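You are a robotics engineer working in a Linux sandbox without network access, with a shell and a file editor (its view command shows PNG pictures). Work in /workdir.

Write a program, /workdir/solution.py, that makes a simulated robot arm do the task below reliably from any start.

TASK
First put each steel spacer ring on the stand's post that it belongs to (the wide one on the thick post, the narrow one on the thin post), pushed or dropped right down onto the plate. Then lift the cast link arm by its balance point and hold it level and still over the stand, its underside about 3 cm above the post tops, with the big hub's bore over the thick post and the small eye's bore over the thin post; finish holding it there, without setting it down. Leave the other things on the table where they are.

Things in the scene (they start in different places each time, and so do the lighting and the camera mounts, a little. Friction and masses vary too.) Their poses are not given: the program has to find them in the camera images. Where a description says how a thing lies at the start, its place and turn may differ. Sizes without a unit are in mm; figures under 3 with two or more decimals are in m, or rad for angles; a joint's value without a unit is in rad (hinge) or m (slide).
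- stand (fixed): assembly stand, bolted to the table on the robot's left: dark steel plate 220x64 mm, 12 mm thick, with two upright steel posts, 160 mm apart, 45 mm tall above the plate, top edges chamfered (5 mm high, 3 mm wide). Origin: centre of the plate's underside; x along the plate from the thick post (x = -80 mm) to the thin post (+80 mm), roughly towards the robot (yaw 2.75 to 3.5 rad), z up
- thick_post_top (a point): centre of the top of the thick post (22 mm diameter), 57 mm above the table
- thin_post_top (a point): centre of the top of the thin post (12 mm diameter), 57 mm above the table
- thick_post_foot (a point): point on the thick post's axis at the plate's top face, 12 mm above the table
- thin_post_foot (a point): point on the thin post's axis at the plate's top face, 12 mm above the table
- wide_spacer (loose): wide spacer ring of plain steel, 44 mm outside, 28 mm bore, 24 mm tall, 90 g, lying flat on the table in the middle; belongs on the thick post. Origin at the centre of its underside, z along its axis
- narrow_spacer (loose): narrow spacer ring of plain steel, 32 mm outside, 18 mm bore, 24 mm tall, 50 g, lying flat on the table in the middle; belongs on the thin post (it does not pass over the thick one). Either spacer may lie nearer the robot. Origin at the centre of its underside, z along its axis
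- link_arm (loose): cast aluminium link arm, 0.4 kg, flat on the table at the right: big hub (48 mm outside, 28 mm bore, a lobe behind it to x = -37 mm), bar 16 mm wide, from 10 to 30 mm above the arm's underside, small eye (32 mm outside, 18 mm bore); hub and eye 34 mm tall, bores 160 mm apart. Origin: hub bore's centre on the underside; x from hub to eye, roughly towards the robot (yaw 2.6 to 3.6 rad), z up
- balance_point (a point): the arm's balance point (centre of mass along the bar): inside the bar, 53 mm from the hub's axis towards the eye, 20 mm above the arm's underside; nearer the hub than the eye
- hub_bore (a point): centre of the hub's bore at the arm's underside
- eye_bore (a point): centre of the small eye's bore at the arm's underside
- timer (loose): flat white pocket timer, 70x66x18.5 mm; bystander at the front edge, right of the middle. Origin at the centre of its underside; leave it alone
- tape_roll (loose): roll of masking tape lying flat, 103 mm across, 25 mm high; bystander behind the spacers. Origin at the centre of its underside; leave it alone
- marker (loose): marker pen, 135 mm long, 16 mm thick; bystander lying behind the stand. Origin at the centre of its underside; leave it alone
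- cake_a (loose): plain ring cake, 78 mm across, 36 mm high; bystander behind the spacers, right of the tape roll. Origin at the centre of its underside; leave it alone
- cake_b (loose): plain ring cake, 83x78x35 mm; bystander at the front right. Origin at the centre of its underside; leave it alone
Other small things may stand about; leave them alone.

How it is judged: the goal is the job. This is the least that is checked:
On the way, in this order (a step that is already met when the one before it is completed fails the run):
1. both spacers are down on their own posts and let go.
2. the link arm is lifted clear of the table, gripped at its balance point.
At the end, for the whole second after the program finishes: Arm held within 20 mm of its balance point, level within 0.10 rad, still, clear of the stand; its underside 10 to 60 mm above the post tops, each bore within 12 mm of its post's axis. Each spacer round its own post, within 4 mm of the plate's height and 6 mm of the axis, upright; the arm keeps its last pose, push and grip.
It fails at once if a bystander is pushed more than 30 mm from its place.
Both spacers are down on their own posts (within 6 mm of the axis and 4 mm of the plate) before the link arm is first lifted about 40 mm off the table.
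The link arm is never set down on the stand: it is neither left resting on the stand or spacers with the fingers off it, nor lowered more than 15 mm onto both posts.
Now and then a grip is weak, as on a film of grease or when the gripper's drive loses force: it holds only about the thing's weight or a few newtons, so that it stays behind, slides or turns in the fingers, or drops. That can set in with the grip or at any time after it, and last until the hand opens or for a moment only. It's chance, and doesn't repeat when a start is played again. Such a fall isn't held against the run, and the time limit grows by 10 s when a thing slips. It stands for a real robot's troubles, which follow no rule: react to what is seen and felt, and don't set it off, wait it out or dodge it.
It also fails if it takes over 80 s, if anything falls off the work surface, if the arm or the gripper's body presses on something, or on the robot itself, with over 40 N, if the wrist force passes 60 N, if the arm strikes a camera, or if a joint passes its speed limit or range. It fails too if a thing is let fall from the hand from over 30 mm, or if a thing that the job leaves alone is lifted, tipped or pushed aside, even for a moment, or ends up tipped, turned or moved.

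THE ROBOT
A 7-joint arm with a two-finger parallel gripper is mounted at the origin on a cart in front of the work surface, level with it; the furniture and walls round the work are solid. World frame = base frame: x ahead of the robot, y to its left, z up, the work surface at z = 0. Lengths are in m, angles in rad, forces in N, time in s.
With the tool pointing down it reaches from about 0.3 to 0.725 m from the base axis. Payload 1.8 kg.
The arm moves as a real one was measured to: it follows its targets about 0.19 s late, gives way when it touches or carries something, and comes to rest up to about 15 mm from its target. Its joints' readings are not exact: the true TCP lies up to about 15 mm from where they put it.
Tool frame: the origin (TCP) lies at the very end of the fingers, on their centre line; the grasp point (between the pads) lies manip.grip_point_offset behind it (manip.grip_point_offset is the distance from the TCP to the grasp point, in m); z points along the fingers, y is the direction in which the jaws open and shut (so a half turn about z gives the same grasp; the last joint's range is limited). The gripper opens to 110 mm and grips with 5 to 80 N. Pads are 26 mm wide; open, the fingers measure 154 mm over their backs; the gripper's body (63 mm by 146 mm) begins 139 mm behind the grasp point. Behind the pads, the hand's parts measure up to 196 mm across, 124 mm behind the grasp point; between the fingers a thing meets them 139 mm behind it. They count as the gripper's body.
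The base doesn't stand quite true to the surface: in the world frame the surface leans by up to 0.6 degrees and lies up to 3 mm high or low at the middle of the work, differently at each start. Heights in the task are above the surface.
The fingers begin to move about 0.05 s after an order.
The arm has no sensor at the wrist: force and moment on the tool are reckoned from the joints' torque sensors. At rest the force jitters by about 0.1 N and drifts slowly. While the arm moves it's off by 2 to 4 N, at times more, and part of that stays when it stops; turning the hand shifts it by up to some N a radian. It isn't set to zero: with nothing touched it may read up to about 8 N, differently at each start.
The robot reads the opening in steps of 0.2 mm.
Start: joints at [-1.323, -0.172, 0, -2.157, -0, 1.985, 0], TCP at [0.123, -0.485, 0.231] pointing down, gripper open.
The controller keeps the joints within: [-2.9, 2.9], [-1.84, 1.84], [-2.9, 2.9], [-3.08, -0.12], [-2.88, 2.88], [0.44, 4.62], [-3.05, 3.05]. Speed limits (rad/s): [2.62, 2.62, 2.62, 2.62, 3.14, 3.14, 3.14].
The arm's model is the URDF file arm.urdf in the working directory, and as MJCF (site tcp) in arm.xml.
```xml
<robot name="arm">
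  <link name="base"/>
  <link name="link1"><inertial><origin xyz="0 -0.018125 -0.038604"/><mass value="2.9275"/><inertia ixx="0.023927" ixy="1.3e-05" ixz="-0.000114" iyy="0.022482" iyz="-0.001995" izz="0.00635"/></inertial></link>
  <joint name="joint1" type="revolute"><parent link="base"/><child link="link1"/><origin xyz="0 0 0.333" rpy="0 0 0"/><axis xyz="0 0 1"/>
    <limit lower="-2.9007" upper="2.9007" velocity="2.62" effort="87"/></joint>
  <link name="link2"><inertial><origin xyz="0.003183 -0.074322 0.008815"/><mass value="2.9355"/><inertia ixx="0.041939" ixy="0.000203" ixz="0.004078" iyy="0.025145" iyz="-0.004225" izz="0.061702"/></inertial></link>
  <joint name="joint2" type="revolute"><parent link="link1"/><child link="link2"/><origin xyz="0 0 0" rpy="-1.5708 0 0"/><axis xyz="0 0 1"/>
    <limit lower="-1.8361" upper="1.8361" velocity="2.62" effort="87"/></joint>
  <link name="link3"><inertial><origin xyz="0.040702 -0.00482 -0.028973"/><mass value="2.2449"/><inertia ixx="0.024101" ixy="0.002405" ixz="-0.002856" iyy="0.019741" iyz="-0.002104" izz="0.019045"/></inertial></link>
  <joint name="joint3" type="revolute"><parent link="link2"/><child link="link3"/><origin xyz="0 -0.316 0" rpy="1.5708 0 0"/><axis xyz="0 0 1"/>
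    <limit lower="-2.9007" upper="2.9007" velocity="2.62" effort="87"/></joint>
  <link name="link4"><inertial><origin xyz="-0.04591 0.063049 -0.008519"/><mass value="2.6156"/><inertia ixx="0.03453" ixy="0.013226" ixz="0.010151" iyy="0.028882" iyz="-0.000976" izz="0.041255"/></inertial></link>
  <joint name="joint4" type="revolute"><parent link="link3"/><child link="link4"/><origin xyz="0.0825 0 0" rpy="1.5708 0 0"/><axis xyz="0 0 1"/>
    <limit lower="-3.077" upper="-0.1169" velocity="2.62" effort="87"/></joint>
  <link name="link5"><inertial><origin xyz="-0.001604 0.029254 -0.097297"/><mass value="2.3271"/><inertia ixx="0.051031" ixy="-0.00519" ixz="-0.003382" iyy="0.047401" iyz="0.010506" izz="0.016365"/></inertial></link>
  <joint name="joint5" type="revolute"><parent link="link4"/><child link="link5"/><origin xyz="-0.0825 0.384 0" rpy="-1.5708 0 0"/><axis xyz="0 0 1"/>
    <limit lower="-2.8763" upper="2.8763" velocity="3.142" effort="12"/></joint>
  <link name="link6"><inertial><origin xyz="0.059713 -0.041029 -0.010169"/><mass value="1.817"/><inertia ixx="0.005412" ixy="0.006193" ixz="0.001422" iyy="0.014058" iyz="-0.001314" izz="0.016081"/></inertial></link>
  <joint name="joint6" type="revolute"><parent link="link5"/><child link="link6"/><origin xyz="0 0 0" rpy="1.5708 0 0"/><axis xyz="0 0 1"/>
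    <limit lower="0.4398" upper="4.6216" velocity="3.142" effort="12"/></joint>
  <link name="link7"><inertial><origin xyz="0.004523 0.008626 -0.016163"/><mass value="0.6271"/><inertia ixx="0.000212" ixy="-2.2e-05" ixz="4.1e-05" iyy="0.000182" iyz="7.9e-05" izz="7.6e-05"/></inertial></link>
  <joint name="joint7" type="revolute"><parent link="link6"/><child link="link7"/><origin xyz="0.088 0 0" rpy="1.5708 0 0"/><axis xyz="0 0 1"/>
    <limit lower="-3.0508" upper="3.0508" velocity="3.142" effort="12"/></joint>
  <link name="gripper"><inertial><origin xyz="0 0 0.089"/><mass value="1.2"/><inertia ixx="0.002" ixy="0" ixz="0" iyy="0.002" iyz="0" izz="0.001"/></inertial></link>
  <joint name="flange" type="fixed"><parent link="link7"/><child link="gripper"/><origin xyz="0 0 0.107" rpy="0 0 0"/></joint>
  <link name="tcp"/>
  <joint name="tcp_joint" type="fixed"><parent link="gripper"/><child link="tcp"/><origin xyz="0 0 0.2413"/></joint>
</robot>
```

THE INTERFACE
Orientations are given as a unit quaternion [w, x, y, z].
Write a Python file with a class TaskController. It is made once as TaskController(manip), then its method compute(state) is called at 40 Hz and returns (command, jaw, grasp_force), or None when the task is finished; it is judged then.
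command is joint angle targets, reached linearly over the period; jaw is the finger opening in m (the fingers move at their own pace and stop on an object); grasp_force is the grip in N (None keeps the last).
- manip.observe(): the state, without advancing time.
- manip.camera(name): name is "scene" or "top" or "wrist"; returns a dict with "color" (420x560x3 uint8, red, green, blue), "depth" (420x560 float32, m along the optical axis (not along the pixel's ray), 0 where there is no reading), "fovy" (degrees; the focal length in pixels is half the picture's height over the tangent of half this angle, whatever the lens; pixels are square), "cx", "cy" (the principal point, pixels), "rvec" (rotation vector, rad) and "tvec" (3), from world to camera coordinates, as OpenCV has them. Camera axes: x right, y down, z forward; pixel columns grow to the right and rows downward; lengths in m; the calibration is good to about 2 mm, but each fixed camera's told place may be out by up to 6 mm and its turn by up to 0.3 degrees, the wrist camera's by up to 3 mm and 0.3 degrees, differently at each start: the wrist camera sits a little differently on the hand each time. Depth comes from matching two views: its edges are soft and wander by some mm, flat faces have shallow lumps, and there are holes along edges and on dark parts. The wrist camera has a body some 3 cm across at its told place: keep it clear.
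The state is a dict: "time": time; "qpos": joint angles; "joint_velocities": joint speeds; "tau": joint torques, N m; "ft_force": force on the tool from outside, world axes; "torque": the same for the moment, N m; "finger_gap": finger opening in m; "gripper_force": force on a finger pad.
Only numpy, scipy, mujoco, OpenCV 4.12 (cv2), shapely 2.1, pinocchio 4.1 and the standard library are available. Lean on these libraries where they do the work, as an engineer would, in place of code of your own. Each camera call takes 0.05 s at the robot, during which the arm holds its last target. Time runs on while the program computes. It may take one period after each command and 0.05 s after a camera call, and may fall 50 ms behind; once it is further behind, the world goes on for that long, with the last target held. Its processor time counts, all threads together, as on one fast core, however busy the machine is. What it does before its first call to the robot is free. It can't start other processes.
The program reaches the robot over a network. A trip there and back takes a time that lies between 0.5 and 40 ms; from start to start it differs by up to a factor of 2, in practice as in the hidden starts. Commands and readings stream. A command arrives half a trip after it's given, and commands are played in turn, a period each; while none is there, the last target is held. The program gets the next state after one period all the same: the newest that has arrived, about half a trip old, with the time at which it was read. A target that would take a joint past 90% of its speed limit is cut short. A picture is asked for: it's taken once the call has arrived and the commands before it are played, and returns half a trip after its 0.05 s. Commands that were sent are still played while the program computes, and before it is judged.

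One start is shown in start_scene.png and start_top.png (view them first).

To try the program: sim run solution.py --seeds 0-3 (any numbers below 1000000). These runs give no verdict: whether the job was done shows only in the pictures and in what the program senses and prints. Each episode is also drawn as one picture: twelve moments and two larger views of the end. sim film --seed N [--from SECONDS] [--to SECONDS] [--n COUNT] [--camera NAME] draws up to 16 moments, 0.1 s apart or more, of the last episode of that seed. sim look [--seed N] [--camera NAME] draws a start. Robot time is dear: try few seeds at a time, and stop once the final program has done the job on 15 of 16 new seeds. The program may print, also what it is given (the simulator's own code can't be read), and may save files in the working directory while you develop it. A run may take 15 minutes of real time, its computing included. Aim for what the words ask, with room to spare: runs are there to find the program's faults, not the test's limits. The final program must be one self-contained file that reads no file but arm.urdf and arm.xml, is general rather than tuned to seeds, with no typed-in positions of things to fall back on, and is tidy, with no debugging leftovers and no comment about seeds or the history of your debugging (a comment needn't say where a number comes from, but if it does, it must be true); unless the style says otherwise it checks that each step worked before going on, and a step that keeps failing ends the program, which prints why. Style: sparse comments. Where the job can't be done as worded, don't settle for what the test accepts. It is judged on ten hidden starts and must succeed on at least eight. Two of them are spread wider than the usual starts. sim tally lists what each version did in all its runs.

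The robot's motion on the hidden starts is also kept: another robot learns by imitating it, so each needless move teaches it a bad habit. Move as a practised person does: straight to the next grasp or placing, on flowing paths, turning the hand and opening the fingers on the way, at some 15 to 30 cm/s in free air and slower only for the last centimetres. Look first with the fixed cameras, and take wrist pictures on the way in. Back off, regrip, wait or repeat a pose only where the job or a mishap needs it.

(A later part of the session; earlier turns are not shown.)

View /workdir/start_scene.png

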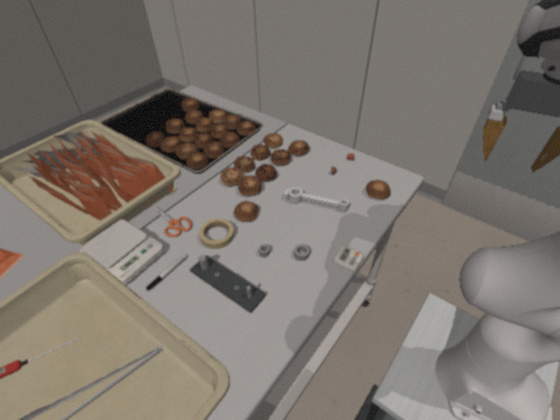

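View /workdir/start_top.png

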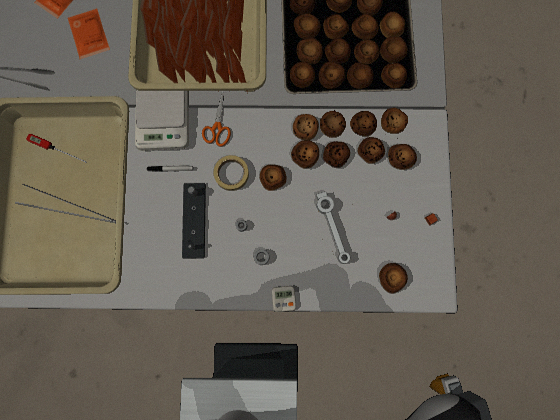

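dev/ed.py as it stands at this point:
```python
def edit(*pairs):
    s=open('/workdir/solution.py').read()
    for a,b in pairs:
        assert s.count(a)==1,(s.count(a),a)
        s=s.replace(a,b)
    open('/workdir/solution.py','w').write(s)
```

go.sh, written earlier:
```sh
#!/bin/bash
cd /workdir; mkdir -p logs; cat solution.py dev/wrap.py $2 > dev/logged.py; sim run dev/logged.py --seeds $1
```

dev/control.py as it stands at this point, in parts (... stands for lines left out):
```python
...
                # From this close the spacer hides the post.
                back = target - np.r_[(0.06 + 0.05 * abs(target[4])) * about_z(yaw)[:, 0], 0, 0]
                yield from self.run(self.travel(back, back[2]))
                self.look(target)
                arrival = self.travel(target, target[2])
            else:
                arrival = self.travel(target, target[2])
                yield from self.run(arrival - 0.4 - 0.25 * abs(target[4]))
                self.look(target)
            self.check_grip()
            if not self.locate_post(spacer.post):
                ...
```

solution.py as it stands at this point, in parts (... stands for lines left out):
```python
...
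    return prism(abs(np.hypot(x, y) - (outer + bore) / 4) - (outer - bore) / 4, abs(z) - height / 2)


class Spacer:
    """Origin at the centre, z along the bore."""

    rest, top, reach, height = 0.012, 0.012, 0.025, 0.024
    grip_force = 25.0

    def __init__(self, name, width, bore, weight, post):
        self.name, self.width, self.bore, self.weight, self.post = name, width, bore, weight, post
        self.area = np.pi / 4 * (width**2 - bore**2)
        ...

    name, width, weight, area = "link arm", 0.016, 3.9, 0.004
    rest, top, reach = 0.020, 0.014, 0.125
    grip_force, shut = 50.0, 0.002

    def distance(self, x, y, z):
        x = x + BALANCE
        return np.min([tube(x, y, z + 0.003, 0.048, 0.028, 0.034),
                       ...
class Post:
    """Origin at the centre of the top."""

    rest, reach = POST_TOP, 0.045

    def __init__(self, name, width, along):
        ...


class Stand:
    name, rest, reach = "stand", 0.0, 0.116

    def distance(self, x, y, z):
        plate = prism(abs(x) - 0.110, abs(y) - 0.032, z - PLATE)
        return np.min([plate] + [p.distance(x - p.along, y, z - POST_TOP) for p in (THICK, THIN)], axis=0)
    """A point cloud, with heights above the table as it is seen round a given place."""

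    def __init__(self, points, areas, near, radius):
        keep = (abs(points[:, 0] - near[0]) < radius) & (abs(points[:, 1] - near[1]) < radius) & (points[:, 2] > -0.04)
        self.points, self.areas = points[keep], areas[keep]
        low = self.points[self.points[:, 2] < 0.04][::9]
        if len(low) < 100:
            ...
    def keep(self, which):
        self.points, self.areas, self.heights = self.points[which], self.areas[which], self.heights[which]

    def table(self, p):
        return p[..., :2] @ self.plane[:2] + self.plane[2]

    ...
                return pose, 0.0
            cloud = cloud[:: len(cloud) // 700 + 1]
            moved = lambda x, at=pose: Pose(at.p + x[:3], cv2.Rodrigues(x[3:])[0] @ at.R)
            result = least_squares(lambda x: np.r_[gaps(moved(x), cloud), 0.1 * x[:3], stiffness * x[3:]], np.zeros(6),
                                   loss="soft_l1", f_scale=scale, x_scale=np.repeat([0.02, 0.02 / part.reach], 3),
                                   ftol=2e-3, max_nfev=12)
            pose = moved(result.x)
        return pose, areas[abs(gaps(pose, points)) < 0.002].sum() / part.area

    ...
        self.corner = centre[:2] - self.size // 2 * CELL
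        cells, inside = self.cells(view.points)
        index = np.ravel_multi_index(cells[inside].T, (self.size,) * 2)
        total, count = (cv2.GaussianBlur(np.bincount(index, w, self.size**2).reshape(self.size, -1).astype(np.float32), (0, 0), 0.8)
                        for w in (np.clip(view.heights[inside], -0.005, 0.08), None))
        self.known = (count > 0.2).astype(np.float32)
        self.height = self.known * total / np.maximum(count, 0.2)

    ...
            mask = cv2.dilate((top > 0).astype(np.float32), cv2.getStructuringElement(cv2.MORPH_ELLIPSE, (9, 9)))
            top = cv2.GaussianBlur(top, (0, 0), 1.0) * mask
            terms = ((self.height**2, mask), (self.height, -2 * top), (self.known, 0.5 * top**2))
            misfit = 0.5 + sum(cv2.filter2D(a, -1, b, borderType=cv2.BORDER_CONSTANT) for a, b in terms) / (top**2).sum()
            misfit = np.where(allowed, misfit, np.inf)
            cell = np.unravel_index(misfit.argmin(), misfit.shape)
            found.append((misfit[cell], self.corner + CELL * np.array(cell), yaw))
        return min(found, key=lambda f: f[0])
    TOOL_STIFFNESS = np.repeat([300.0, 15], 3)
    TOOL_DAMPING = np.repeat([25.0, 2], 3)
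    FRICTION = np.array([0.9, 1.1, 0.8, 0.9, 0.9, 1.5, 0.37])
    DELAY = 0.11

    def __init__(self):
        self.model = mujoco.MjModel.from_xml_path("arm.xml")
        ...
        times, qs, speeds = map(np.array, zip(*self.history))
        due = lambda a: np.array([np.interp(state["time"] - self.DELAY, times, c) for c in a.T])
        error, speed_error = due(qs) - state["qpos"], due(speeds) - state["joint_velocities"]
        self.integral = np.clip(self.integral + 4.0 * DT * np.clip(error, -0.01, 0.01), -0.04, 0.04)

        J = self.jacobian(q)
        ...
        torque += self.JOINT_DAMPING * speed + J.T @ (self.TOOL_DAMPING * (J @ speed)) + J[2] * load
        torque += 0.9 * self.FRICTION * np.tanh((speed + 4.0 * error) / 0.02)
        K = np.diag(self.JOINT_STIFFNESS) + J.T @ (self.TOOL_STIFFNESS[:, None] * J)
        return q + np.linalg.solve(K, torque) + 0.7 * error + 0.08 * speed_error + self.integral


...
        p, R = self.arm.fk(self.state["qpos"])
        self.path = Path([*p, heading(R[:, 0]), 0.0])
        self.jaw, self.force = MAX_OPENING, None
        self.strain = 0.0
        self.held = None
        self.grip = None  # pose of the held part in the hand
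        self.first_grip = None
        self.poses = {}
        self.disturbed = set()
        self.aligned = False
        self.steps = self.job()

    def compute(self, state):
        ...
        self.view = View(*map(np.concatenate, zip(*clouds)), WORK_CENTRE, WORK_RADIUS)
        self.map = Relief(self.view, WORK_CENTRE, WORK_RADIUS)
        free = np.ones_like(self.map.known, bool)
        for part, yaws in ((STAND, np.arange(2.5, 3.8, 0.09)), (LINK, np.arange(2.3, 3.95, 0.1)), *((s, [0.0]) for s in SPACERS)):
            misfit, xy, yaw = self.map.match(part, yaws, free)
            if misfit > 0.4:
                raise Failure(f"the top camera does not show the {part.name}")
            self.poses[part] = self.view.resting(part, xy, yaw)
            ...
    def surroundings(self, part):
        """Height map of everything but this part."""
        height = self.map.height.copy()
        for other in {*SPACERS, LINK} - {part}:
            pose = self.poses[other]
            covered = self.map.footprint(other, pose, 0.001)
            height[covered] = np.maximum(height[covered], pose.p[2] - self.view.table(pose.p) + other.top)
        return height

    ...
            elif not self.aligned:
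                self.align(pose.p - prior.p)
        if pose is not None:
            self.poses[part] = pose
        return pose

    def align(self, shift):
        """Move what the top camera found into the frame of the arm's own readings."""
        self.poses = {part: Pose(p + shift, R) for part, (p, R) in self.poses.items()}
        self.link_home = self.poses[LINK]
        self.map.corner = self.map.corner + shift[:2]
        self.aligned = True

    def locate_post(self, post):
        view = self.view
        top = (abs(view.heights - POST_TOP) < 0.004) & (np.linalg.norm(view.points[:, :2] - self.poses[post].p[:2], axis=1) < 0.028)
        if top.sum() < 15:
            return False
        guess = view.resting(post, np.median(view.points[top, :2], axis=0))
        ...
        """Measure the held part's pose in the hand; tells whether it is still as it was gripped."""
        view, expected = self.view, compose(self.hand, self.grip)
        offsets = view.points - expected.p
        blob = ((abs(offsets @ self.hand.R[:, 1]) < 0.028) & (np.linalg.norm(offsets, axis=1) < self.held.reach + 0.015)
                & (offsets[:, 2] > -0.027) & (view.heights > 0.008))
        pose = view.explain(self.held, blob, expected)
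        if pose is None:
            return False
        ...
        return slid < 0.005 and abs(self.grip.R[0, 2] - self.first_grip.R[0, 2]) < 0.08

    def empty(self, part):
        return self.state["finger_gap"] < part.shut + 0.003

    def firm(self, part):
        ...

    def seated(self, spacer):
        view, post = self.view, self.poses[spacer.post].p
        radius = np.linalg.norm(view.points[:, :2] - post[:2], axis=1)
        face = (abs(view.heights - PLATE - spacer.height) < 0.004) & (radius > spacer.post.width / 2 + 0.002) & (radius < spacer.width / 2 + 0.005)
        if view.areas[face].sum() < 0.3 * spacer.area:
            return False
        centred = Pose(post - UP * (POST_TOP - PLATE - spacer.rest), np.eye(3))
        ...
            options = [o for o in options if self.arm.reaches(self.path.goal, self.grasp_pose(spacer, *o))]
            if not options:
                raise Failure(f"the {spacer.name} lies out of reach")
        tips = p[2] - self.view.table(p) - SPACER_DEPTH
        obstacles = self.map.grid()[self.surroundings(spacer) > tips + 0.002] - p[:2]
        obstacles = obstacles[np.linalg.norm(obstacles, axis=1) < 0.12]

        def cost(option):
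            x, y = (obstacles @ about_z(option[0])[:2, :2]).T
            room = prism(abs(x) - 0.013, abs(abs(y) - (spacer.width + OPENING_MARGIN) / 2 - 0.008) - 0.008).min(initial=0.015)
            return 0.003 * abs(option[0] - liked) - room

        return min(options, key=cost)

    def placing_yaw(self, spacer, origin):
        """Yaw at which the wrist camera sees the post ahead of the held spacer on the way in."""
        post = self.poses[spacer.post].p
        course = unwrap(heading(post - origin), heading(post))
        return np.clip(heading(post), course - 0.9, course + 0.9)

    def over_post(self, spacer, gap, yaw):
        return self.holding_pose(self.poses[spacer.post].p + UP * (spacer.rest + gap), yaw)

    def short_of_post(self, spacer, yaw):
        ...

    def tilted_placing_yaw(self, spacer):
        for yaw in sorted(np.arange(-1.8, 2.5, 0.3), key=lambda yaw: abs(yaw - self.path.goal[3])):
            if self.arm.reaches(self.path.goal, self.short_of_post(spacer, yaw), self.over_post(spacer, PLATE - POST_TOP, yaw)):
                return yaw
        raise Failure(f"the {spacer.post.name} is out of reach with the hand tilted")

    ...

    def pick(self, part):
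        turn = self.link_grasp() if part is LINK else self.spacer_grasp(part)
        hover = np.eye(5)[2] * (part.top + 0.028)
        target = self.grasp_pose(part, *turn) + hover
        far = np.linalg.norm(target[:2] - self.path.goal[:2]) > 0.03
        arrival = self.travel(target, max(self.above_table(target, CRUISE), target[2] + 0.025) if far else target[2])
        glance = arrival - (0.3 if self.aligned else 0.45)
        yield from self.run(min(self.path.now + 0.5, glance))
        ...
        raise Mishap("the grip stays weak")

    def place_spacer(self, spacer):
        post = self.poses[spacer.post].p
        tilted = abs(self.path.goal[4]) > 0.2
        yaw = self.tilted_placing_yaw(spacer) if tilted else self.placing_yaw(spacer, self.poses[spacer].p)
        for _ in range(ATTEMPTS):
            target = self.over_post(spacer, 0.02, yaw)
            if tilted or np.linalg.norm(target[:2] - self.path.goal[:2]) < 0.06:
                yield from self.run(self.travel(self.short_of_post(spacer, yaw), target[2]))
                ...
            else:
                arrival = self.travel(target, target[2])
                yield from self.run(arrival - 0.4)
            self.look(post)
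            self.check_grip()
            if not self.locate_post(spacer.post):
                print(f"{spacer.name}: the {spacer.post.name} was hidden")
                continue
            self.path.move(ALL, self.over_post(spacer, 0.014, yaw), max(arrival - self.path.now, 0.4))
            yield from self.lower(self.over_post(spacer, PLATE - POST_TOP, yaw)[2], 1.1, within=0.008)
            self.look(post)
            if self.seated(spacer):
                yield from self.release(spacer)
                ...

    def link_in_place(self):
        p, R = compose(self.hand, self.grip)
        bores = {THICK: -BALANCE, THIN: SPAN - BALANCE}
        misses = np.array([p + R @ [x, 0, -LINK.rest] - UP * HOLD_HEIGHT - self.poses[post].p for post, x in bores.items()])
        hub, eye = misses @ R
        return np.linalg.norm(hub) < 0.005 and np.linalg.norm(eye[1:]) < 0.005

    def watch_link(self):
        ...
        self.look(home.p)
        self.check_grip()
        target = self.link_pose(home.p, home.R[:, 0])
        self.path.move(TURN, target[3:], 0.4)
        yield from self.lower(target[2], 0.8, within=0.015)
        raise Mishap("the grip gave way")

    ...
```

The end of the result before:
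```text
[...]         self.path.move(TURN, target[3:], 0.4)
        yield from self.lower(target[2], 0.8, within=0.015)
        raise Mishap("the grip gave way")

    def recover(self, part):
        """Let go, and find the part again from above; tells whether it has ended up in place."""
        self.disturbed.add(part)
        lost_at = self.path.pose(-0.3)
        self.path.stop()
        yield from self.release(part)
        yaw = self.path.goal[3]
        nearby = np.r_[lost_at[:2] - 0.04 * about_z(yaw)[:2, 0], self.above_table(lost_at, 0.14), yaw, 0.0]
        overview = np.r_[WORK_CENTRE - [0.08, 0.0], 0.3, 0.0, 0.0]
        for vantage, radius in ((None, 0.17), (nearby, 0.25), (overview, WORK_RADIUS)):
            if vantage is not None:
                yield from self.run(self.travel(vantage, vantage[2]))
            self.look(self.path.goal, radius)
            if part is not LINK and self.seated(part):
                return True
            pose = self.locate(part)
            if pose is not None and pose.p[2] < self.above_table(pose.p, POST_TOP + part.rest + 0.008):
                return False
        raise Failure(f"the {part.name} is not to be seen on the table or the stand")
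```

```bash
cd /workdir; python - <<'E'
import sys;sys.path.insert(0,'dev');from ed import edit
edit(
('part.shut + 0.003','part.shut + 0.002'),
('''        post = self.poses[spacer.post].p
        tilted = abs(self.path.goal[4]) > 0.2
        yaw = self.tilted_placing_yaw(spacer) if tilted else self.placing_yaw(spacer, self.poses[spacer].p)
        for _ in range(ATTEMPTS):
            target = self.over_post(spacer, 0.02, yaw)
''','''        yaw = self.placing_yaw(spacer, self.poses[spacer].p)
        for _ in range(ATTEMPTS):
            tilted = abs(self.over_post(spacer, 0.02, yaw)[4]) > 0.25
            if tilted:
                yaw = self.tilted_placing_yaw(spacer)
            target = self.over_post(spacer, 0.02, yaw)
'''),
('''            self.look(post)
            self.check_grip()
''','''            self.look(target)
            self.check_grip()
'''),
('''            self.path.move(ALL, self.over_post(spacer, 0.014, yaw), max(arrival - self.path.now, 0.4))
''','''            aim = self.over_post(spacer, 0.014, yaw)
            if abs(aim[4] - target[4]) > 0.2:
                print(f"{spacer.name}: it turned in the fingers")
                continue
            self.path.move(ALL, aim, max(arrival - self.path.now, 0.4))
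'''),
('            self.look(post)\n','            self.look(target)\n'),
('''        self.path.move(TURN, target[3:], 0.4)
''','''        self.path.move(TURN, target[3:], travel_time(target[4] - self.path.goal[4], PITCH_SPEED))
'''),
('''            self.poses[part] = pose
        return pose
''','''            self.poses[part], self.aligned = pose, True
        return pose
'''),
('''shift[:2]
        self.aligned = True
''','''shift[:2]
'''),
('''        for other in {*SPACERS, LINK} - {part}:
            pose = self.poses[other]
            covered = self.map.footprint(other, pose, 0.001)
''','''        for other in self.poses.keys() - {part}:
            pose = self.poses[other]
            covered = self.map.footprint(other, pose, 0.002)
'''),
('rest, reach = POST_TOP, 0.045','rest, top, reach = POST_TOP, 0.0, 0.045'),
('''        tips = p[2] - self.view.table(p) - SPACER_DEPTH
        obstacles = self.map.grid()[self.surroundings(spacer) > tips + 0.002] - p[:2]
        obstacles = obstacles[np.linalg.norm(obstacles, axis=1) < 0.12]

        def cost(option):
            x, y = (obstacles @ about_z(option[0])[:2, :2]).T
            room = prism(abs(x) - 0.013, abs(abs(y) - (spacer.width + OPENING_MARGIN) / 2 - 0.008) - 0.008).min(initial=0.015)
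            return 0.003 * abs(option[0] - liked) - room
''','''        offsets = self.map.grid() - p[:2]
        above_tips = self.surroundings(spacer) - (p[2] - self.view.table(p) - SPACER_DEPTH)
        obstacles = (above_tips > 0.002) & (abs(offsets) < 0.1).all(-1)
        finger = (spacer.width + OPENING_MARGIN) / 2 + 0.008

        def cost(option):
            yaw, pitch = option
            x, y = (offsets[obstacles] @ about_z(yaw)[:2, :2]).T
            lean = above_tips[obstacles] * np.tan(pitch) / 2
            room = prism(abs(x - lean) - abs(lean) - 0.013, abs(abs(y) - finger) - 0.008).min(initial=0.015)
            return 0.003 * (abs(yaw - liked) - pitch) - room
'''),
('''        hover = np.eye(5)[2] * (part.top + 0.028)
        target = self.grasp_pose(part, *turn) + hover
''','''        target = self.grasp_pose(part, *turn)
        target[2] += part.top + 0.028
'''),
('''        for part, yaws in ((STAND, np.arange(2.5, 3.8, 0.09)), (LINK, np.arange(2.3, 3.95, 0.1)), *((s, [0.0]) for s in SPACERS)):
            misfit, xy, yaw = self.map.match(part, yaws, free)
''','''        for part in (STAND, LINK, *SPACERS):
            misfit, xy, yaw = self.map.match(part, part.start_yaws, free)
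'''),
('    grip_force = 25.0\n','    grip_force = 25.0\n    start_yaws = [0.0]\n'),
('50.0, 0.002\n','50.0, 0.002\n    start_yaws = np.arange(2.3, 3.95, 0.1)\n'),
('"stand", 0.0, 0.116\n','"stand", 0.0, 0.116\n    start_yaws = np.arange(2.5, 3.8, 0.09)\n'),
('''        top = (abs(view.heights - POST_TOP) < 0.004) & (np.linalg.norm(view.points[:, :2] - self.poses[post].p[:2], axis=1) < 0.028)
''','''        top = (abs(view.heights - POST_TOP) < 0.004) & (view.radii(self.poses[post].p) < 0.028)
'''),
('''        radius = np.linalg.norm(view.points[:, :2] - post[:2], axis=1)
        face = (abs(view.heights - PLATE - spacer.height) < 0.004) & (radius > spacer.post.width / 2 + 0.002) & (radius < spacer.width / 2 + 0.005)
''','''        radii = view.radii(post)
        around = (radii > spacer.post.width / 2 + 0.002) & (radii < spacer.width / 2 + 0.005)
        face = around & (abs(view.heights - PLATE - spacer.height) < 0.004)
'''),
('''    def table(self, p):''','''    def radii(self, p):
        return np.linalg.norm(self.points[:, :2] - p[:2], axis=1)

    def table(self, p):'''),
('''        blob = ((abs(offsets @ self.hand.R[:, 1]) < 0.028) & (np.linalg.norm(offsets, axis=1) < self.held.reach + 0.015)
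                & (offsets[:, 2] > -0.027) & (view.heights > 0.008))
''','''        near = (abs(offsets @ self.hand.R[:, 1]) < 0.028) & (view.radii(expected.p) < self.held.reach + 0.01)
        blob = near & (offsets[:, 2] > -0.027) & (view.heights > 0.008)
'''),
('''            if self.arm.reaches(self.path.goal, self.short_of_post(spacer, yaw), self.over_post(spacer, PLATE - POST_TOP, yaw)):
''','''            seat = self.over_post(spacer, PLATE - POST_TOP, yaw)
            if self.arm.reaches(self.path.goal, self.short_of_post(spacer, yaw), seat):
'''),
('''        bores = {THICK: -BALANCE, THIN: SPAN - BALANCE}
        misses = np.array([p + R @ [x, 0, -LINK.rest] - UP * HOLD_HEIGHT - self.poses[post].p for post, x in bores.items()])
        hub, eye = misses @ R
''','''        hub, eye = ((p + R @ [x, 0, -LINK.rest] - UP * HOLD_HEIGHT - self.poses[post].p) @ R
                    for post, x in ((THICK, -BALANCE), (THIN, SPAN - BALANCE)))
'''),
('''        total, count = (cv2.GaussianBlur(np.bincount(index, w, self.size**2).reshape(self.size, -1).astype(np.float32), (0, 0), 0.8)
                        for w in (np.clip(view.heights[inside], -0.005, 0.08), None))
''','''        sums = [np.bincount(index, w, self.size**2) for w in (np.clip(view.heights[inside], -0.005, 0.08), None)]
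        total, count = (cv2.GaussianBlur(s.reshape(self.size, -1).astype(np.float32), (0, 0), 0.8) for s in sums)
'''),
('''            misfit = 0.5 + sum(cv2.filter2D(a, -1, b, borderType=cv2.BORDER_CONSTANT) for a, b in terms) / (top**2).sum()
            misfit = np.where(allowed, misfit, np.inf)
''','''            total = sum(cv2.filter2D(a, -1, b, borderType=cv2.BORDER_CONSTANT) for a, b in terms)
            misfit = np.where(allowed, 0.5 + total / (top**2).sum(), np.inf)
'''),
('''        keep = (abs(points[:, 0] - near[0]) < radius) & (abs(points[:, 1] - near[1]) < radius) & (points[:, 2] > -0.04)
''','''        x, y, z = points.T
        keep = (abs(x - near[0]) < radius) & (abs(y - near[1]) < radius) & (z > -0.04)
'''),
('''            result = least_squares(lambda x: np.r_[gaps(moved(x), cloud), 0.1 * x[:3], stiffness * x[3:]], np.zeros(6),
                                   loss="soft_l1", f_scale=scale, x_scale=np.repeat([0.02, 0.02 / part.reach], 3),
                                   ftol=2e-3, max_nfev=12)
''','''            result = least_squares(lambda x: np.r_[gaps(moved(x), cloud), 0.1 * x[:3], stiffness * x[3:]],
                                   np.zeros(6), loss="soft_l1", f_scale=scale, ftol=2e-3, max_nfev=12,
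                                   x_scale=np.repeat([0.02, 0.02 / part.reach], 3))
'''),
('''    DELAY = 0.11
''','''    DELAY, KP, KI, KD = 0.11, 0.7, 4.0, 0.08
'''),
('self.integral + 4.0 * DT','self.integral + self.KI * DT'),
('0.7 * error + 0.08 * speed_error','self.KP * error + self.KD * speed_error'),
('''        self.strain = 0.0
''','''        self.targets = self.state["qpos"]
        self.strain = 0.0
'''),
('''        self.steps = self.job()''','''        self.view = self.map = self.hand = self.hand_in_camera = self.link_home = None
        self.steps = self.job()'''),
('''class Spacer:
''','''# Each part gives its shape as a signed distance. `rest` is its origin's height above the table,
# `top` its height above the origin, `reach` its radius and `area` the area of its top.
class Spacer:
'''),
)
E
awk 'length>120{print FILENAME":"FNR": "length}' solution.py; sed -n '1,/^class Path/p' solution.py
cat >> dev/inj.py <<'E'
_lp=_Base.locate_post
def lp(s,p):
    r=_lp(s,p)
    if p is THICK and not hasattr(s,'jam'):s.jam=1;s.poses[p]=Pose(s.poses[p].p+[.007,.007,0],s.poses[p].R);print('INJECT post error')
    return r
_Base.locate_post=lp
E
mk(){ sed "s/__PLAN__/$1/" dev/inj.py > dev/inj_now.py; }
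mk "[('narrow',.85,.25,None),('link',0,.4,None),('link',-.05,.25,None)]"; dev/go.sh 7-8 dev/inj_now.py
```

```text
"""Puts two spacer rings on their posts, then holds a link arm level over the posts.

The top camera gives a first pose of every part. The wrist camera refines it on the way in, and
measures a held part and its post in one picture, so that most calibration error cancels.
"""
from collections import namedtuple

import cv2
import mujoco
import numpy as np
from scipy import ndimage
from scipy.optimize import least_squares
from scipy.spatial.transform import Rotation

DT = 0.025
UP = np.array([0.0, 0.0, 1.0])
XY, Z, TURN, ALL = [0, 1], [2], [3, 4], [0, 1, 2, 3, 4]

PLATE, POST_TOP, SPAN, BALANCE = 0.012, 0.057, 0.160, 0.053
HOLD_HEIGHT = 0.030
WORK_CENTRE, WORK_RADIUS = np.array([0.55, -0.05]), 0.42  # the square that is searched
CELL = 0.0025

CROSS_SPEED, RISE_SPEED, YAW_SPEED, PITCH_SPEED = 0.27, 0.24, 1.2, 0.7
RAMP = 0.5
CRUISE = 0.09
MAX_OPENING, OPENING_MARGIN = 0.11, 0.028
SPACER_DEPTH, LINK_DEPTH = 0.005, 0.013  # fingertips beyond the part's origin
CONTACT_FORCE, MAX_FORCE = 12.0, 35.0
ATTEMPTS = 5

Pose = namedtuple("Pose", "p R")


class Mishap(Exception):
    """The part has to be found and gripped again."""


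class Failure(Exception):
    """The job cannot go on."""


def compose(frame, pose):
    return Pose(frame.p + frame.R @ pose.p, frame.R @ pose.R)


def relative(frame, pose):
    return Pose((pose.p - frame.p) @ frame.R, frame.R.T @ pose.R)


def heading(vector):
    return np.arctan2(vector[1], vector[0])


def unwrap(angle, near):
    return near + (angle - near + np.pi) % (2 * np.pi) - np.pi


def about_z(angle):
    return Rotation.from_euler("z", angle).as_matrix()


def prism(*faces):
    """Signed distance to a solid, from the signed distances to its perpendicular faces."""
    faces = np.array(faces)
    return np.sqrt((np.maximum(faces, 0) ** 2).sum(0)) + np.minimum(faces.max(0), 0)


def tube(x, y, z, outer, bore, height):
    return prism(abs(np.hypot(x, y) - (outer + bore) / 4) - (outer - bore) / 4, abs(z) - height / 2)


# Each part gives its shape as a signed distance. `rest` is its origin's height above the table,
# `top` its height above the origin, `reach` its radius and `area` the area of its top.
class Spacer:
    """Origin at the centre, z along the bore."""

    rest, top, reach, height = 0.012, 0.012, 0.025, 0.024
    grip_force = 25.0
    start_yaws = [0.0]

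    def __init__(self, name, width, bore, weight, post):
        self.name, self.width, self.bore, self.weight, self.post = name, width, bore, weight, post
        self.area = np.pi / 4 * (width**2 - bore**2)
        self.shut = post.width + 0.004  # if the spacer is lost, the fingers still clear the post

    def distance(self, x, y, z):
        return tube(x, y, z, self.width, self.bore, self.height)

    def guesses(self, cloud):
        centre, top = cloud[:, :2].mean(0), np.percentile(cloud[:, 2], 90)
        lying = [Pose(np.r_[centre, top - self.width / 2], Rotation.from_euler("yz", [np.pi / 2, yaw]).as_matrix())
                 for yaw in np.arange(4) * np.pi / 4]
        return [Pose(np.r_[centre, top - self.top], np.eye(3))] + lying


class Link:
    """Origin at the balance point, x towards the eye."""

    name, width, weight, area = "link arm", 0.016, 3.9, 0.004
    rest, top, reach = 0.020, 0.014, 0.125
    grip_force, shut = 50.0, 0.002
    start_yaws = np.arange(2.3, 3.95, 0.1)

    def distance(self, x, y, z):
        x = x + BALANCE
        return np.min([tube(x, y, z + 0.003, 0.048, 0.028, 0.034),
                       tube(x - SPAN, y, z + 0.003, 0.032, 0.018, 0.034),
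                       prism(abs(x - 0.084) - 0.064, abs(y) - 0.008, abs(z) - 0.010),
                       prism(abs(x + 0.029) - 0.008, abs(y) - 0.014, abs(z) - 0.010)], axis=0)

    def guesses(self, cloud):
        along = np.linalg.eigh(np.cov(cloud.T))[1][:, -1]
        turns = [Rotation.from_euler("yz", [-np.arcsin(x[2]), heading(x)]).as_matrix() for x in (along, -along)]
        hub_ends = [np.percentile((cloud - cloud.mean(0)) @ R[:, 0], 1) for R in turns]
        return [Pose(cloud.mean(0) + R @ [end + 0.036 + BALANCE, 0, -0.011], R) for R, end in zip(turns, hub_ends)]


class Post:
    """Origin at the centre of the top."""

    rest, top, reach = POST_TOP, 0.0, 0.045

    def __init__(self, name, width, along):
        self.name, self.width, self.along = name, width, along
        self.area = np.pi / 4 * width**2

    def distance(self, x, y, z):
        side = np.hypot(x, y) - self.width / 2
        return np.maximum(prism(side, z), (5 * (side + 0.003) + 3 * z) / np.hypot(5, 3))


THICK, THIN = Post("thick post", 0.022, -SPAN / 2), Post("thin post", 0.012, SPAN / 2)
SPACERS = (Spacer("wide spacer", 0.044, 0.028, 0.9, THICK), Spacer("narrow spacer", 0.032, 0.018, 0.5, THIN))
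LINK = Link()


class Stand:
    name, rest, reach = "stand", 0.0, 0.116
    start_yaws = np.arange(2.5, 3.8, 0.09)

    def distance(self, x, y, z):
        plate = prism(abs(x) - 0.110, abs(y) - 0.032, z - PLATE)
        return np.min([plate] + [p.distance(x - p.along, y, z - POST_TOP) for p in (THICK, THIN)], axis=0)


STAND = Stand()


def template(part):
    """Height of a part's top over a grid round its origin."""
    n = int(part.reach / CELL) + 5
    x, y, z = np.meshgrid(*[np.arange(-n, n + 1) * CELL] * 2, np.arange(0.001, POST_TOP, 0.002))
    inside = part.distance(y, x, z - part.rest) < 1e-4
    return ((z + 0.001) * inside).max(2).astype(np.float32)


TEMPLATES = {part: template(part) for part in (*SPACERS, LINK, STAND)}


def camera_pose(picture):
    R = cv2.Rodrigues(np.asarray(picture["rvec"], float))[0].T
    return Pose(-R @ picture["tvec"], R)


def back_project(picture, max_step):
    """World points and the area that each covers, leaving out the blur along depth edges."""
    depth = picture["depth"]
    focal = len(depth) / 2 / np.tan(np.radians(picture["fovy"]) / 2)
    depth = np.where(depth > 0, depth, cv2.medianBlur(depth, 3))
    step = cv2.morphologyEx(depth, cv2.MORPH_GRADIENT, np.ones((3, 3)))
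    v, u = np.nonzero((depth > 0) & (step < max_step))
    z = depth[v, u]
    camera = camera_pose(picture)
    rays = np.c_[(u - picture["cx"]) / focal, (v - picture["cy"]) / focal, np.ones(len(z))]
    return (rays * z[:, None]) @ camera.R.T + camera.p, (z / focal) ** 2


class View:
    """A point cloud, with heights above the table as it is seen round a given place."""

    def __init__(self, points, areas, near, radius):
        x, y, z = points.T
        keep = (abs(x - near[0]) < radius) & (abs(y - near[1]) < radius) & (z > -0.04)
        self.points, self.areas = points[keep], areas[keep]
        low = self.points[self.points[:, 2] < 0.04][::9]
        if len(low) < 100:
            raise Failure("the table is not in view")
        A = np.c_[low[:, :2], np.ones(len(low))]
        self.plane = np.array([0, 0, np.percentile(low[:, 2], 35)])
        for tolerance in (0.008, 0.005, 0.004):
            flat = abs(A @ self.plane - low[:, 2]) < tolerance
            self.plane = np.linalg.lstsq(A[flat], low[flat, 2], rcond=None)[0]
        self.heights = self.points[:, 2] - self.table(self.points)

    def keep(self, which):
        self.points, self.areas, self.heights = self.points[which], self.areas[which], self.heights[which]

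    def radii(self, p):
        return np.linalg.norm(self.points[:, :2] - p[:2], axis=1)

    def table(self, p):
        return p[..., :2] @ self.plane[:2] + self.plane[2]

    def resting(self, part, xy, yaw=0.0):
        return Pose(np.r_[xy, self.table(xy) + part.rest], about_z(yaw))

    def fit(self, part, pose, among, margin=0.012, stiffness=0.01):
        """Fit a part's surface to the points; gives its pose and the share of its top that was seen."""
        close = among & (((self.points - pose.p) ** 2).sum(1) < (part.reach + margin) ** 2)
        points, areas = self.points[close], self.areas[close]
        gaps = lambda at, cloud: part.distance(*((cloud - at.p) @ at.R).T)
        for band, scale in ((margin, margin / 3), (0.004, 0.0015)):
            cloud = points[gaps(pose, points) < band]
            if len(cloud) < 15:
                return pose, 0.0
            cloud = cloud[:: len(cloud) // 700 + 1]
            moved = lambda x, at=pose: Pose(at.p + x[:3], cv2.Rodrigues(x[3:])[0] @ at.R)
            result = least_squares(lambda x: np.r_[gaps(moved(x), cloud), 0.1 * x[:3], stiffness * x[3:]],
                                   np.zeros(6), loss="soft_l1", f_scale=scale, ftol=2e-3, max_nfev=12,
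                                   x_scale=np.repeat([0.02, 0.02 / part.reach], 3))
            pose = moved(result.x)
        return pose, areas[abs(gaps(pose, points)) < 0.002].sum() / part.area

    def search(self, part, relief, known):
        """Pose of a part that may lie anyhow, among whatever stands above a map of known heights."""
        cells, inside = relief.cells(self.points)
        cells = tuple(cells.T)
        new = inside & (self.heights > cv2.dilate(known, np.ones((7, 7)))[cells] + 0.006)
        occupied = np.zeros(known.shape, np.uint8)
        np.maximum.at(occupied, cells, new)
        labels = ndimage.label(cv2.dilate(occupied, np.ones((5, 5))))[0][cells] * new
        sizes = np.bincount(labels, self.areas * new) / part.area
        for label in np.argsort(-sizes)[:4]:
            if sizes[label] < 0.3:
                break
            pose = self.explain(part, labels == label)
            if pose is not None:
                return pose
        return None

    def explain(self, part, blob, *hints):
        """Pose of the part that accounts for a blob of points, or None."""
        cloud = self.points[blob]
        if len(cloud) < 50:
            return None
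        best, least = None, 0.25
        for guess in (*hints, *part.guesses(cloud)):
            pose, seen = self.fit(part, guess, blob, margin=0.015)
            stray = np.mean(abs(part.distance(*((cloud - pose.p) @ pose.R).T)) > 0.002)
            if seen > 0.3 and stray < least:
                best, least = pose, stray
            if least < 0.04:
                break
        return best


class Relief:
    """Height map of a view, on a square grid."""

    def __init__(self, view, centre, radius):
        self.size = 2 * int(radius / CELL) + 1
        self.corner = centre[:2] - self.size // 2 * CELL
        cells, inside = self.cells(view.points)
        index = np.ravel_multi_index(cells[inside].T, (self.size,) * 2)
        sums = [np.bincount(index, w, self.size**2) for w in (np.clip(view.heights[inside], -0.005, 0.08), None)]
        total, count = (cv2.GaussianBlur(s.reshape(self.size, -1).astype(np.float32), (0, 0), 0.8) for s in sums)
        self.known = (count > 0.2).astype(np.float32)
        self.height = self.known * total / np.maximum(count, 0.2)

    def cells(self, points):
        cells = np.rint((points[:, :2] - self.corner) / CELL).astype(int)
        inside = ((cells >= 0) & (cells < self.size)).all(1)
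        return np.clip(cells, 0, self.size - 1), inside

    def grid(self):
        return self.corner + CELL * np.moveaxis(np.indices(self.height.shape), 0, -1)

    def footprint(self, part, pose, margin):
        offsets = self.grid() - pose.p[:2]
        covered = (abs(offsets) < part.reach + margin).all(-1)
        covered[covered] = part.distance(*(offsets[covered] @ pose.R[:2]).T) < margin
        return covered

    def match(self, part, yaws, allowed):
        """Best place for a part lying flat: misfit (0 perfect, 1 bare table), xy and yaw."""
        found = []
        for yaw in yaws:
            top = TEMPLATES[part]
            top = cv2.warpAffine(top, cv2.getRotationMatrix2D((len(top) // 2,) * 2, np.degrees(yaw), 1), top.shape)
            mask = cv2.dilate((top > 0).astype(np.float32), cv2.getStructuringElement(cv2.MORPH_ELLIPSE, (9, 9)))
            top = cv2.GaussianBlur(top, (0, 0), 1.0) * mask
            terms = ((self.height**2, mask), (self.height, -2 * top), (self.known, 0.5 * top**2))
            total = sum(cv2.filter2D(a, -1, b, borderType=cv2.BORDER_CONSTANT) for a, b in terms)
            misfit = np.where(allowed, 0.5 + total / (top**2).sum(), np.inf)
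            cell = np.unravel_index(misfit.argmin(), misfit.shape)
            found.append((misfit[cell], self.corner + CELL * np.array(cell), yaw))
        return min(found, key=lambda f: f[0])


def hand_rotation(yaw, pitch):
    return Rotation.from_euler("xyz", [np.pi, pitch, yaw]).as_matrix()


def travel_time(distance, speed):
    cruise = abs(distance) / speed
    return cruise + RAMP if cruise > RAMP else max(2 * np.sqrt(cruise * RAMP), 0.3)


class Path:
seed 7: ran (38.01 s, 0.68 s of it while the program computed)
  peaks (forces smoothed over 0.04 s; joint_speed as a share of its limit): {'wrist_N': 11.26, 'joint_speed': 0.7}
  printed:
    id d56f
    2.80 loc wide spacer (array([525. , -97.1,  16.9]), array([-0. , -7.1,  3.1]), array([ -1.2,   1.6, 100. ]))
    5.39 grip True [ 0.8 -1.2 -5.4] [ 1.2 -1.2 -0.9] [  -0.8   -0.6 -100. ] N 25.0
    INJECT post error
    5.39 thick post True [11.6 10.   0.4]
    6.41 seated False [ -91.  -237.8  -15. ]
    wide spacer: it did not go down its post
    7.47 grip False [-1.1 -1.6 -7.8] [-1.9 -0.4 -2.3] [ 45.8  -0.4 -88.9] N 25.0
    7.47 thick post True [-7.4 -7.2  0.9]
    wide spacer: it turned in the fingers
    8.74 grip False [-0.9 -1.5 -7.7] [0.2 0.2 0. ] [ 45.8  -0.4 -88.9] N 25.0
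    8.74 thick post True [-1.   4.2 -1.3]
    10.51 seated True [1.3 0.9 1.6]
    11.93 loc narrow spacer (array([478.3,  54.4,  18.1]), array([-1.7, -1.1,  0.3]), array([ -1. ,  -0.1, 100. ]))
    13.82 INJECT ('narrow', 0.85, 0.25, None) [467.8 103.2  91. ]
    13.87 grip True [ 2.4 -1.  -5.4] [ 1.5 -1.  -0.2] [  -0.8   -2.3 -100. ] N 25.0
    13.87 thin post True [ 2.4 -4.8 -0.2]
    narrow spacer: it slipped out of the fingers
    14.46 seated False [  25.3 -116.   -12.3]
    14.46 loc narrow spacer (array([443.5, 113.8,  19. ]), array([-34.8,  59.4,   1. ]), array([ -0.1,   0.4, 100. ]))
    15.32 loc narrow spacer (array([443.4, 112.8,  18.7]), array([-0.1, -0.9, -0.3]), array([ -1.9,  -0.2, 100. ]))
    18.14 grip True [ 1.4 -0.9 -4.8] [ 1.7 -0.9  0.2] [  -1.7   -2.5 -100. ] N 25.0
    18.14 thin post True [-0.4  0.5  0.8]
    19.81 seated True [-0.7  0.1  0.3]
    22.07 loc link arm (array([ 641.1, -200.1,   27.1]), array([-3.8, -5.5,  2. ]), array([ -0.5,   0.2, 100. ]))
    23.19 INJECT ('link', 0, 0.4, None) [ 641.4 -200.2   15. ]
    23.77 grip False [ -0.2  -0.  -12.1] [0. 0. 0.] [  -0.3   -0.5 -100. ] N 0.0
    link arm: it slipped out of the fingers
    24.03 loc link arm (array([ 642.7, -202.4,   26.6]), array([ 1.6, -2.3, -0.5]), array([ -1.4,   0.6, 100. ]))
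    24.32 loc link arm (array([ 642. , -201.8,   27. ]), array([-0.7,  0.6,  0.3]), array([ -1.,   1., 100.]))
    26.04 grip True [  1.7  -1.1 -12. ] [ 2.1 -1.1  0.4] [  -0.    -0.7 -100. ] N 50.0
    27.11 grip True [  1.4  -1.1 -12.1] [-0.3 -0.1 -0.1] [   0.    -0.7 -100. ] N 50.0
    27.11 thick post True [ 1.6 -3.5 -0.1]
    27.35 INJECT ('link', -0.05, 0.25, None) [567.2  97.9 101.3]
    link arm: it slipped out of the fingers
    27.98 loc link arm (array([515.3,  26. ,  24.4]), array([-126.7,  227.8,   -2.6]), array([-8.1,  0.7, 99.7]))
    28.72 loc link arm (array([515.3,  24.6,  20.8]), array([ 0. , -1.4, -3.6]), array([-12.1,   0.9,  99.3]))
    30.38 grip True [  0.3  -1.4 -15.7] [ 0.7 -1.4 -2.5] [  5.3   0.6 -99.9] N 49.9
    30.88 grip True [  0.5  -0.3 -15.7] [0.2 1.  0. ] [  5.2   1.2 -99.9] N 49.9
    30.88 thick post True [0.2 1.3 0.5]
    31.89 grip True [  0.8  -4.  -16. ] [ 0.3 -3.7 -0.3] [  5.7  -0.6 -99.8] N 49.9
    31.89 miss [array([-0.2,  3.6,  1.2]), array([-1.3,  5.8,  0.1])] span 158.4
    32.86 grip True [  0.6   0.3 -15.6] [-0.2  4.3  0.4] [  5.4   0.3 -99.9] N 50.0
    32.86 miss [array([ 1.6, -2.9,  0.8]), array([-0.6, -6.1, -2. ])] span 158.4
    33.83 grip True [  0.5  -4.9 -16.1] [-0.1 -5.2 -0.5] [  5.6   0.3 -99.8] N 50.0
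    33.83 miss [array([1.1, 4.4, 1.3]), array([ 0.1,  7. , -0.9])] span 158.4
    34.79 grip True [  1.   -1.6 -15.5] [0.5 3.3 0.5] [  5.5   0.6 -99.8] N 50.0
    34.79 miss [array([ 1.2, -2.2, -0.4]), array([-1.1, -5.9, -2.5])] span 158.4
    35.81 grip True [  0.7  -1.3 -15.5] [-0.3  0.3  0. ] [  5.2  -0.3 -99.9] N 50.0
    35.81 miss [array([ 0.6, -0.1,  0.7]), array([-1. , -0.1, -2.3])] span 158.4
    Done: both spacers are seated and the link arm is held over the posts.
    after finish: drift mm [0.3 0.1 0.2] gap 0.012780000000000001
seed 8: ran (38.58 s, 0.95 s of it while the program computed)
  peaks (forces smoothed over 0.04 s; joint_speed as a share of its limit): {'wrist_N': 11.33, 'joint_speed': 0.71}
  printed:
    id 0b23
    2.91 loc wide spacer (array([504.9, -85.1,  16.2]), array([ 2.4, -7.6, -1.2]), array([ -0. ,   1.5, 100. ]))
    5.78 grip True [ 0.3 -1.2 -4.9] [ 0.7 -1.2 -0.6] [  -0.1   -1.7 -100. ] N 25.0
    INJECT post error
    5.78 thick post True [ 8.8 13.   0.4]
    7.27 seated True [0.2 0.  3.2]
    8.68 loc narrow spacer (array([492.8,  94.3,  17. ]), array([0.4, 4.4, 0.6]), array([ -1.3,   1.3, 100. ]))
    10.55 INJECT ('narrow', 0.85, 0.25, None) [467.3 138.2  89.8]
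    10.65 grip True [ 1.9 -1.2 -3.6] [ 1.3 -1.2  1. ] [   1.    -0.2 -100. ] N 0.1
    10.65 thin post True [ 1.9  1.8 -0.6]
    narrow spacer: it slipped out of the fingers
    11.19 seated False [  69.9 -114.1  -11.2]
    11.19 loc narrow spacer None
    12.26 seated False [  69.9 -114.1  -11.2]
    12.26 loc narrow spacer (array([353.8, 179.7,  19. ]), array([-139. ,   85.4,    2. ]), array([91.5, 40.4,  1. ]))
    13.78 loc narrow spacer (array([356.2, 178.2,  20.2]), array([ 2.3, -1.5,  1.2]), array([90.4, 42.7, -0.5]))
    17.92 grip True [ 1.2 -1.1 -3.4] [-0.3 -1.1  0.6] [ 71.1  -2.6 -70.3] N 24.9
    17.92 thin post True [ 1.9 10.4  1.9]
    19.77 seated True [-0.2 -0.3  0.3]
    22.37 loc link arm (array([ 564.8, -267.6,   26.1]), array([-2.5,  2.5,  2.3]), array([ -0.3,   1.4, 100. ]))
    23.43 INJECT ('link', 0, 0.4, None) [ 564.6 -267.6   14. ]
    24.01 grip False [  0.2  -0.  -12.2] [0. 0. 0.] [  -0.3   -1.7 -100. ] N 0.0
    link arm: it slipped out of the fingers
    24.25 loc link arm (array([ 564.3, -267.9,   26.2]), array([-0.6, -0.3,  0.1]), array([ -0.4,   2. , 100. ]))
    24.52 loc link arm (array([ 564.7, -269.5,   26.4]), array([ 0.4, -1.6,  0.1]), array([ -0.2,   2.3, 100. ]))
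    26.23 grip True [  0.8  -1.1 -11.5] [ 0.8 -1.1  0.6] [  -0.1   -1.1 -100. ] N 49.9
    27.82 grip True [  1.1  -1.1 -11.6] [ 0.3  0.  -0. ] [  -0.2   -1.2 -100. ] N 49.9
    27.82 thick post True [-6.  -6.5 -0.6]
    28.07 INJECT ('link', -0.05, 0.25, None) [538.8 184.5  99.6]
    link arm: it slipped out of the fingers
    28.68 loc link arm (array([547.8, 327.1,  79.4]), array([-16.9, 596.6,  53. ]), array([ -1.5,   0.8, 100. ]))
    31.64 loc link arm None
    link arm: it is not where it was seen
    31.64 loc link arm None
    32.62 loc link arm None
    36.38 loc link arm None
    Stopped: the link arm is not to be seen on the table or the stand
    after finish: drift mm [0.2 1.6 0. ] gap 0.04392
seed 7 drawn, picture: /workdir/pics/film_17_7.png
seed 8 drawn, picture: /workdir/pics/film_17_8.png
2 run
```

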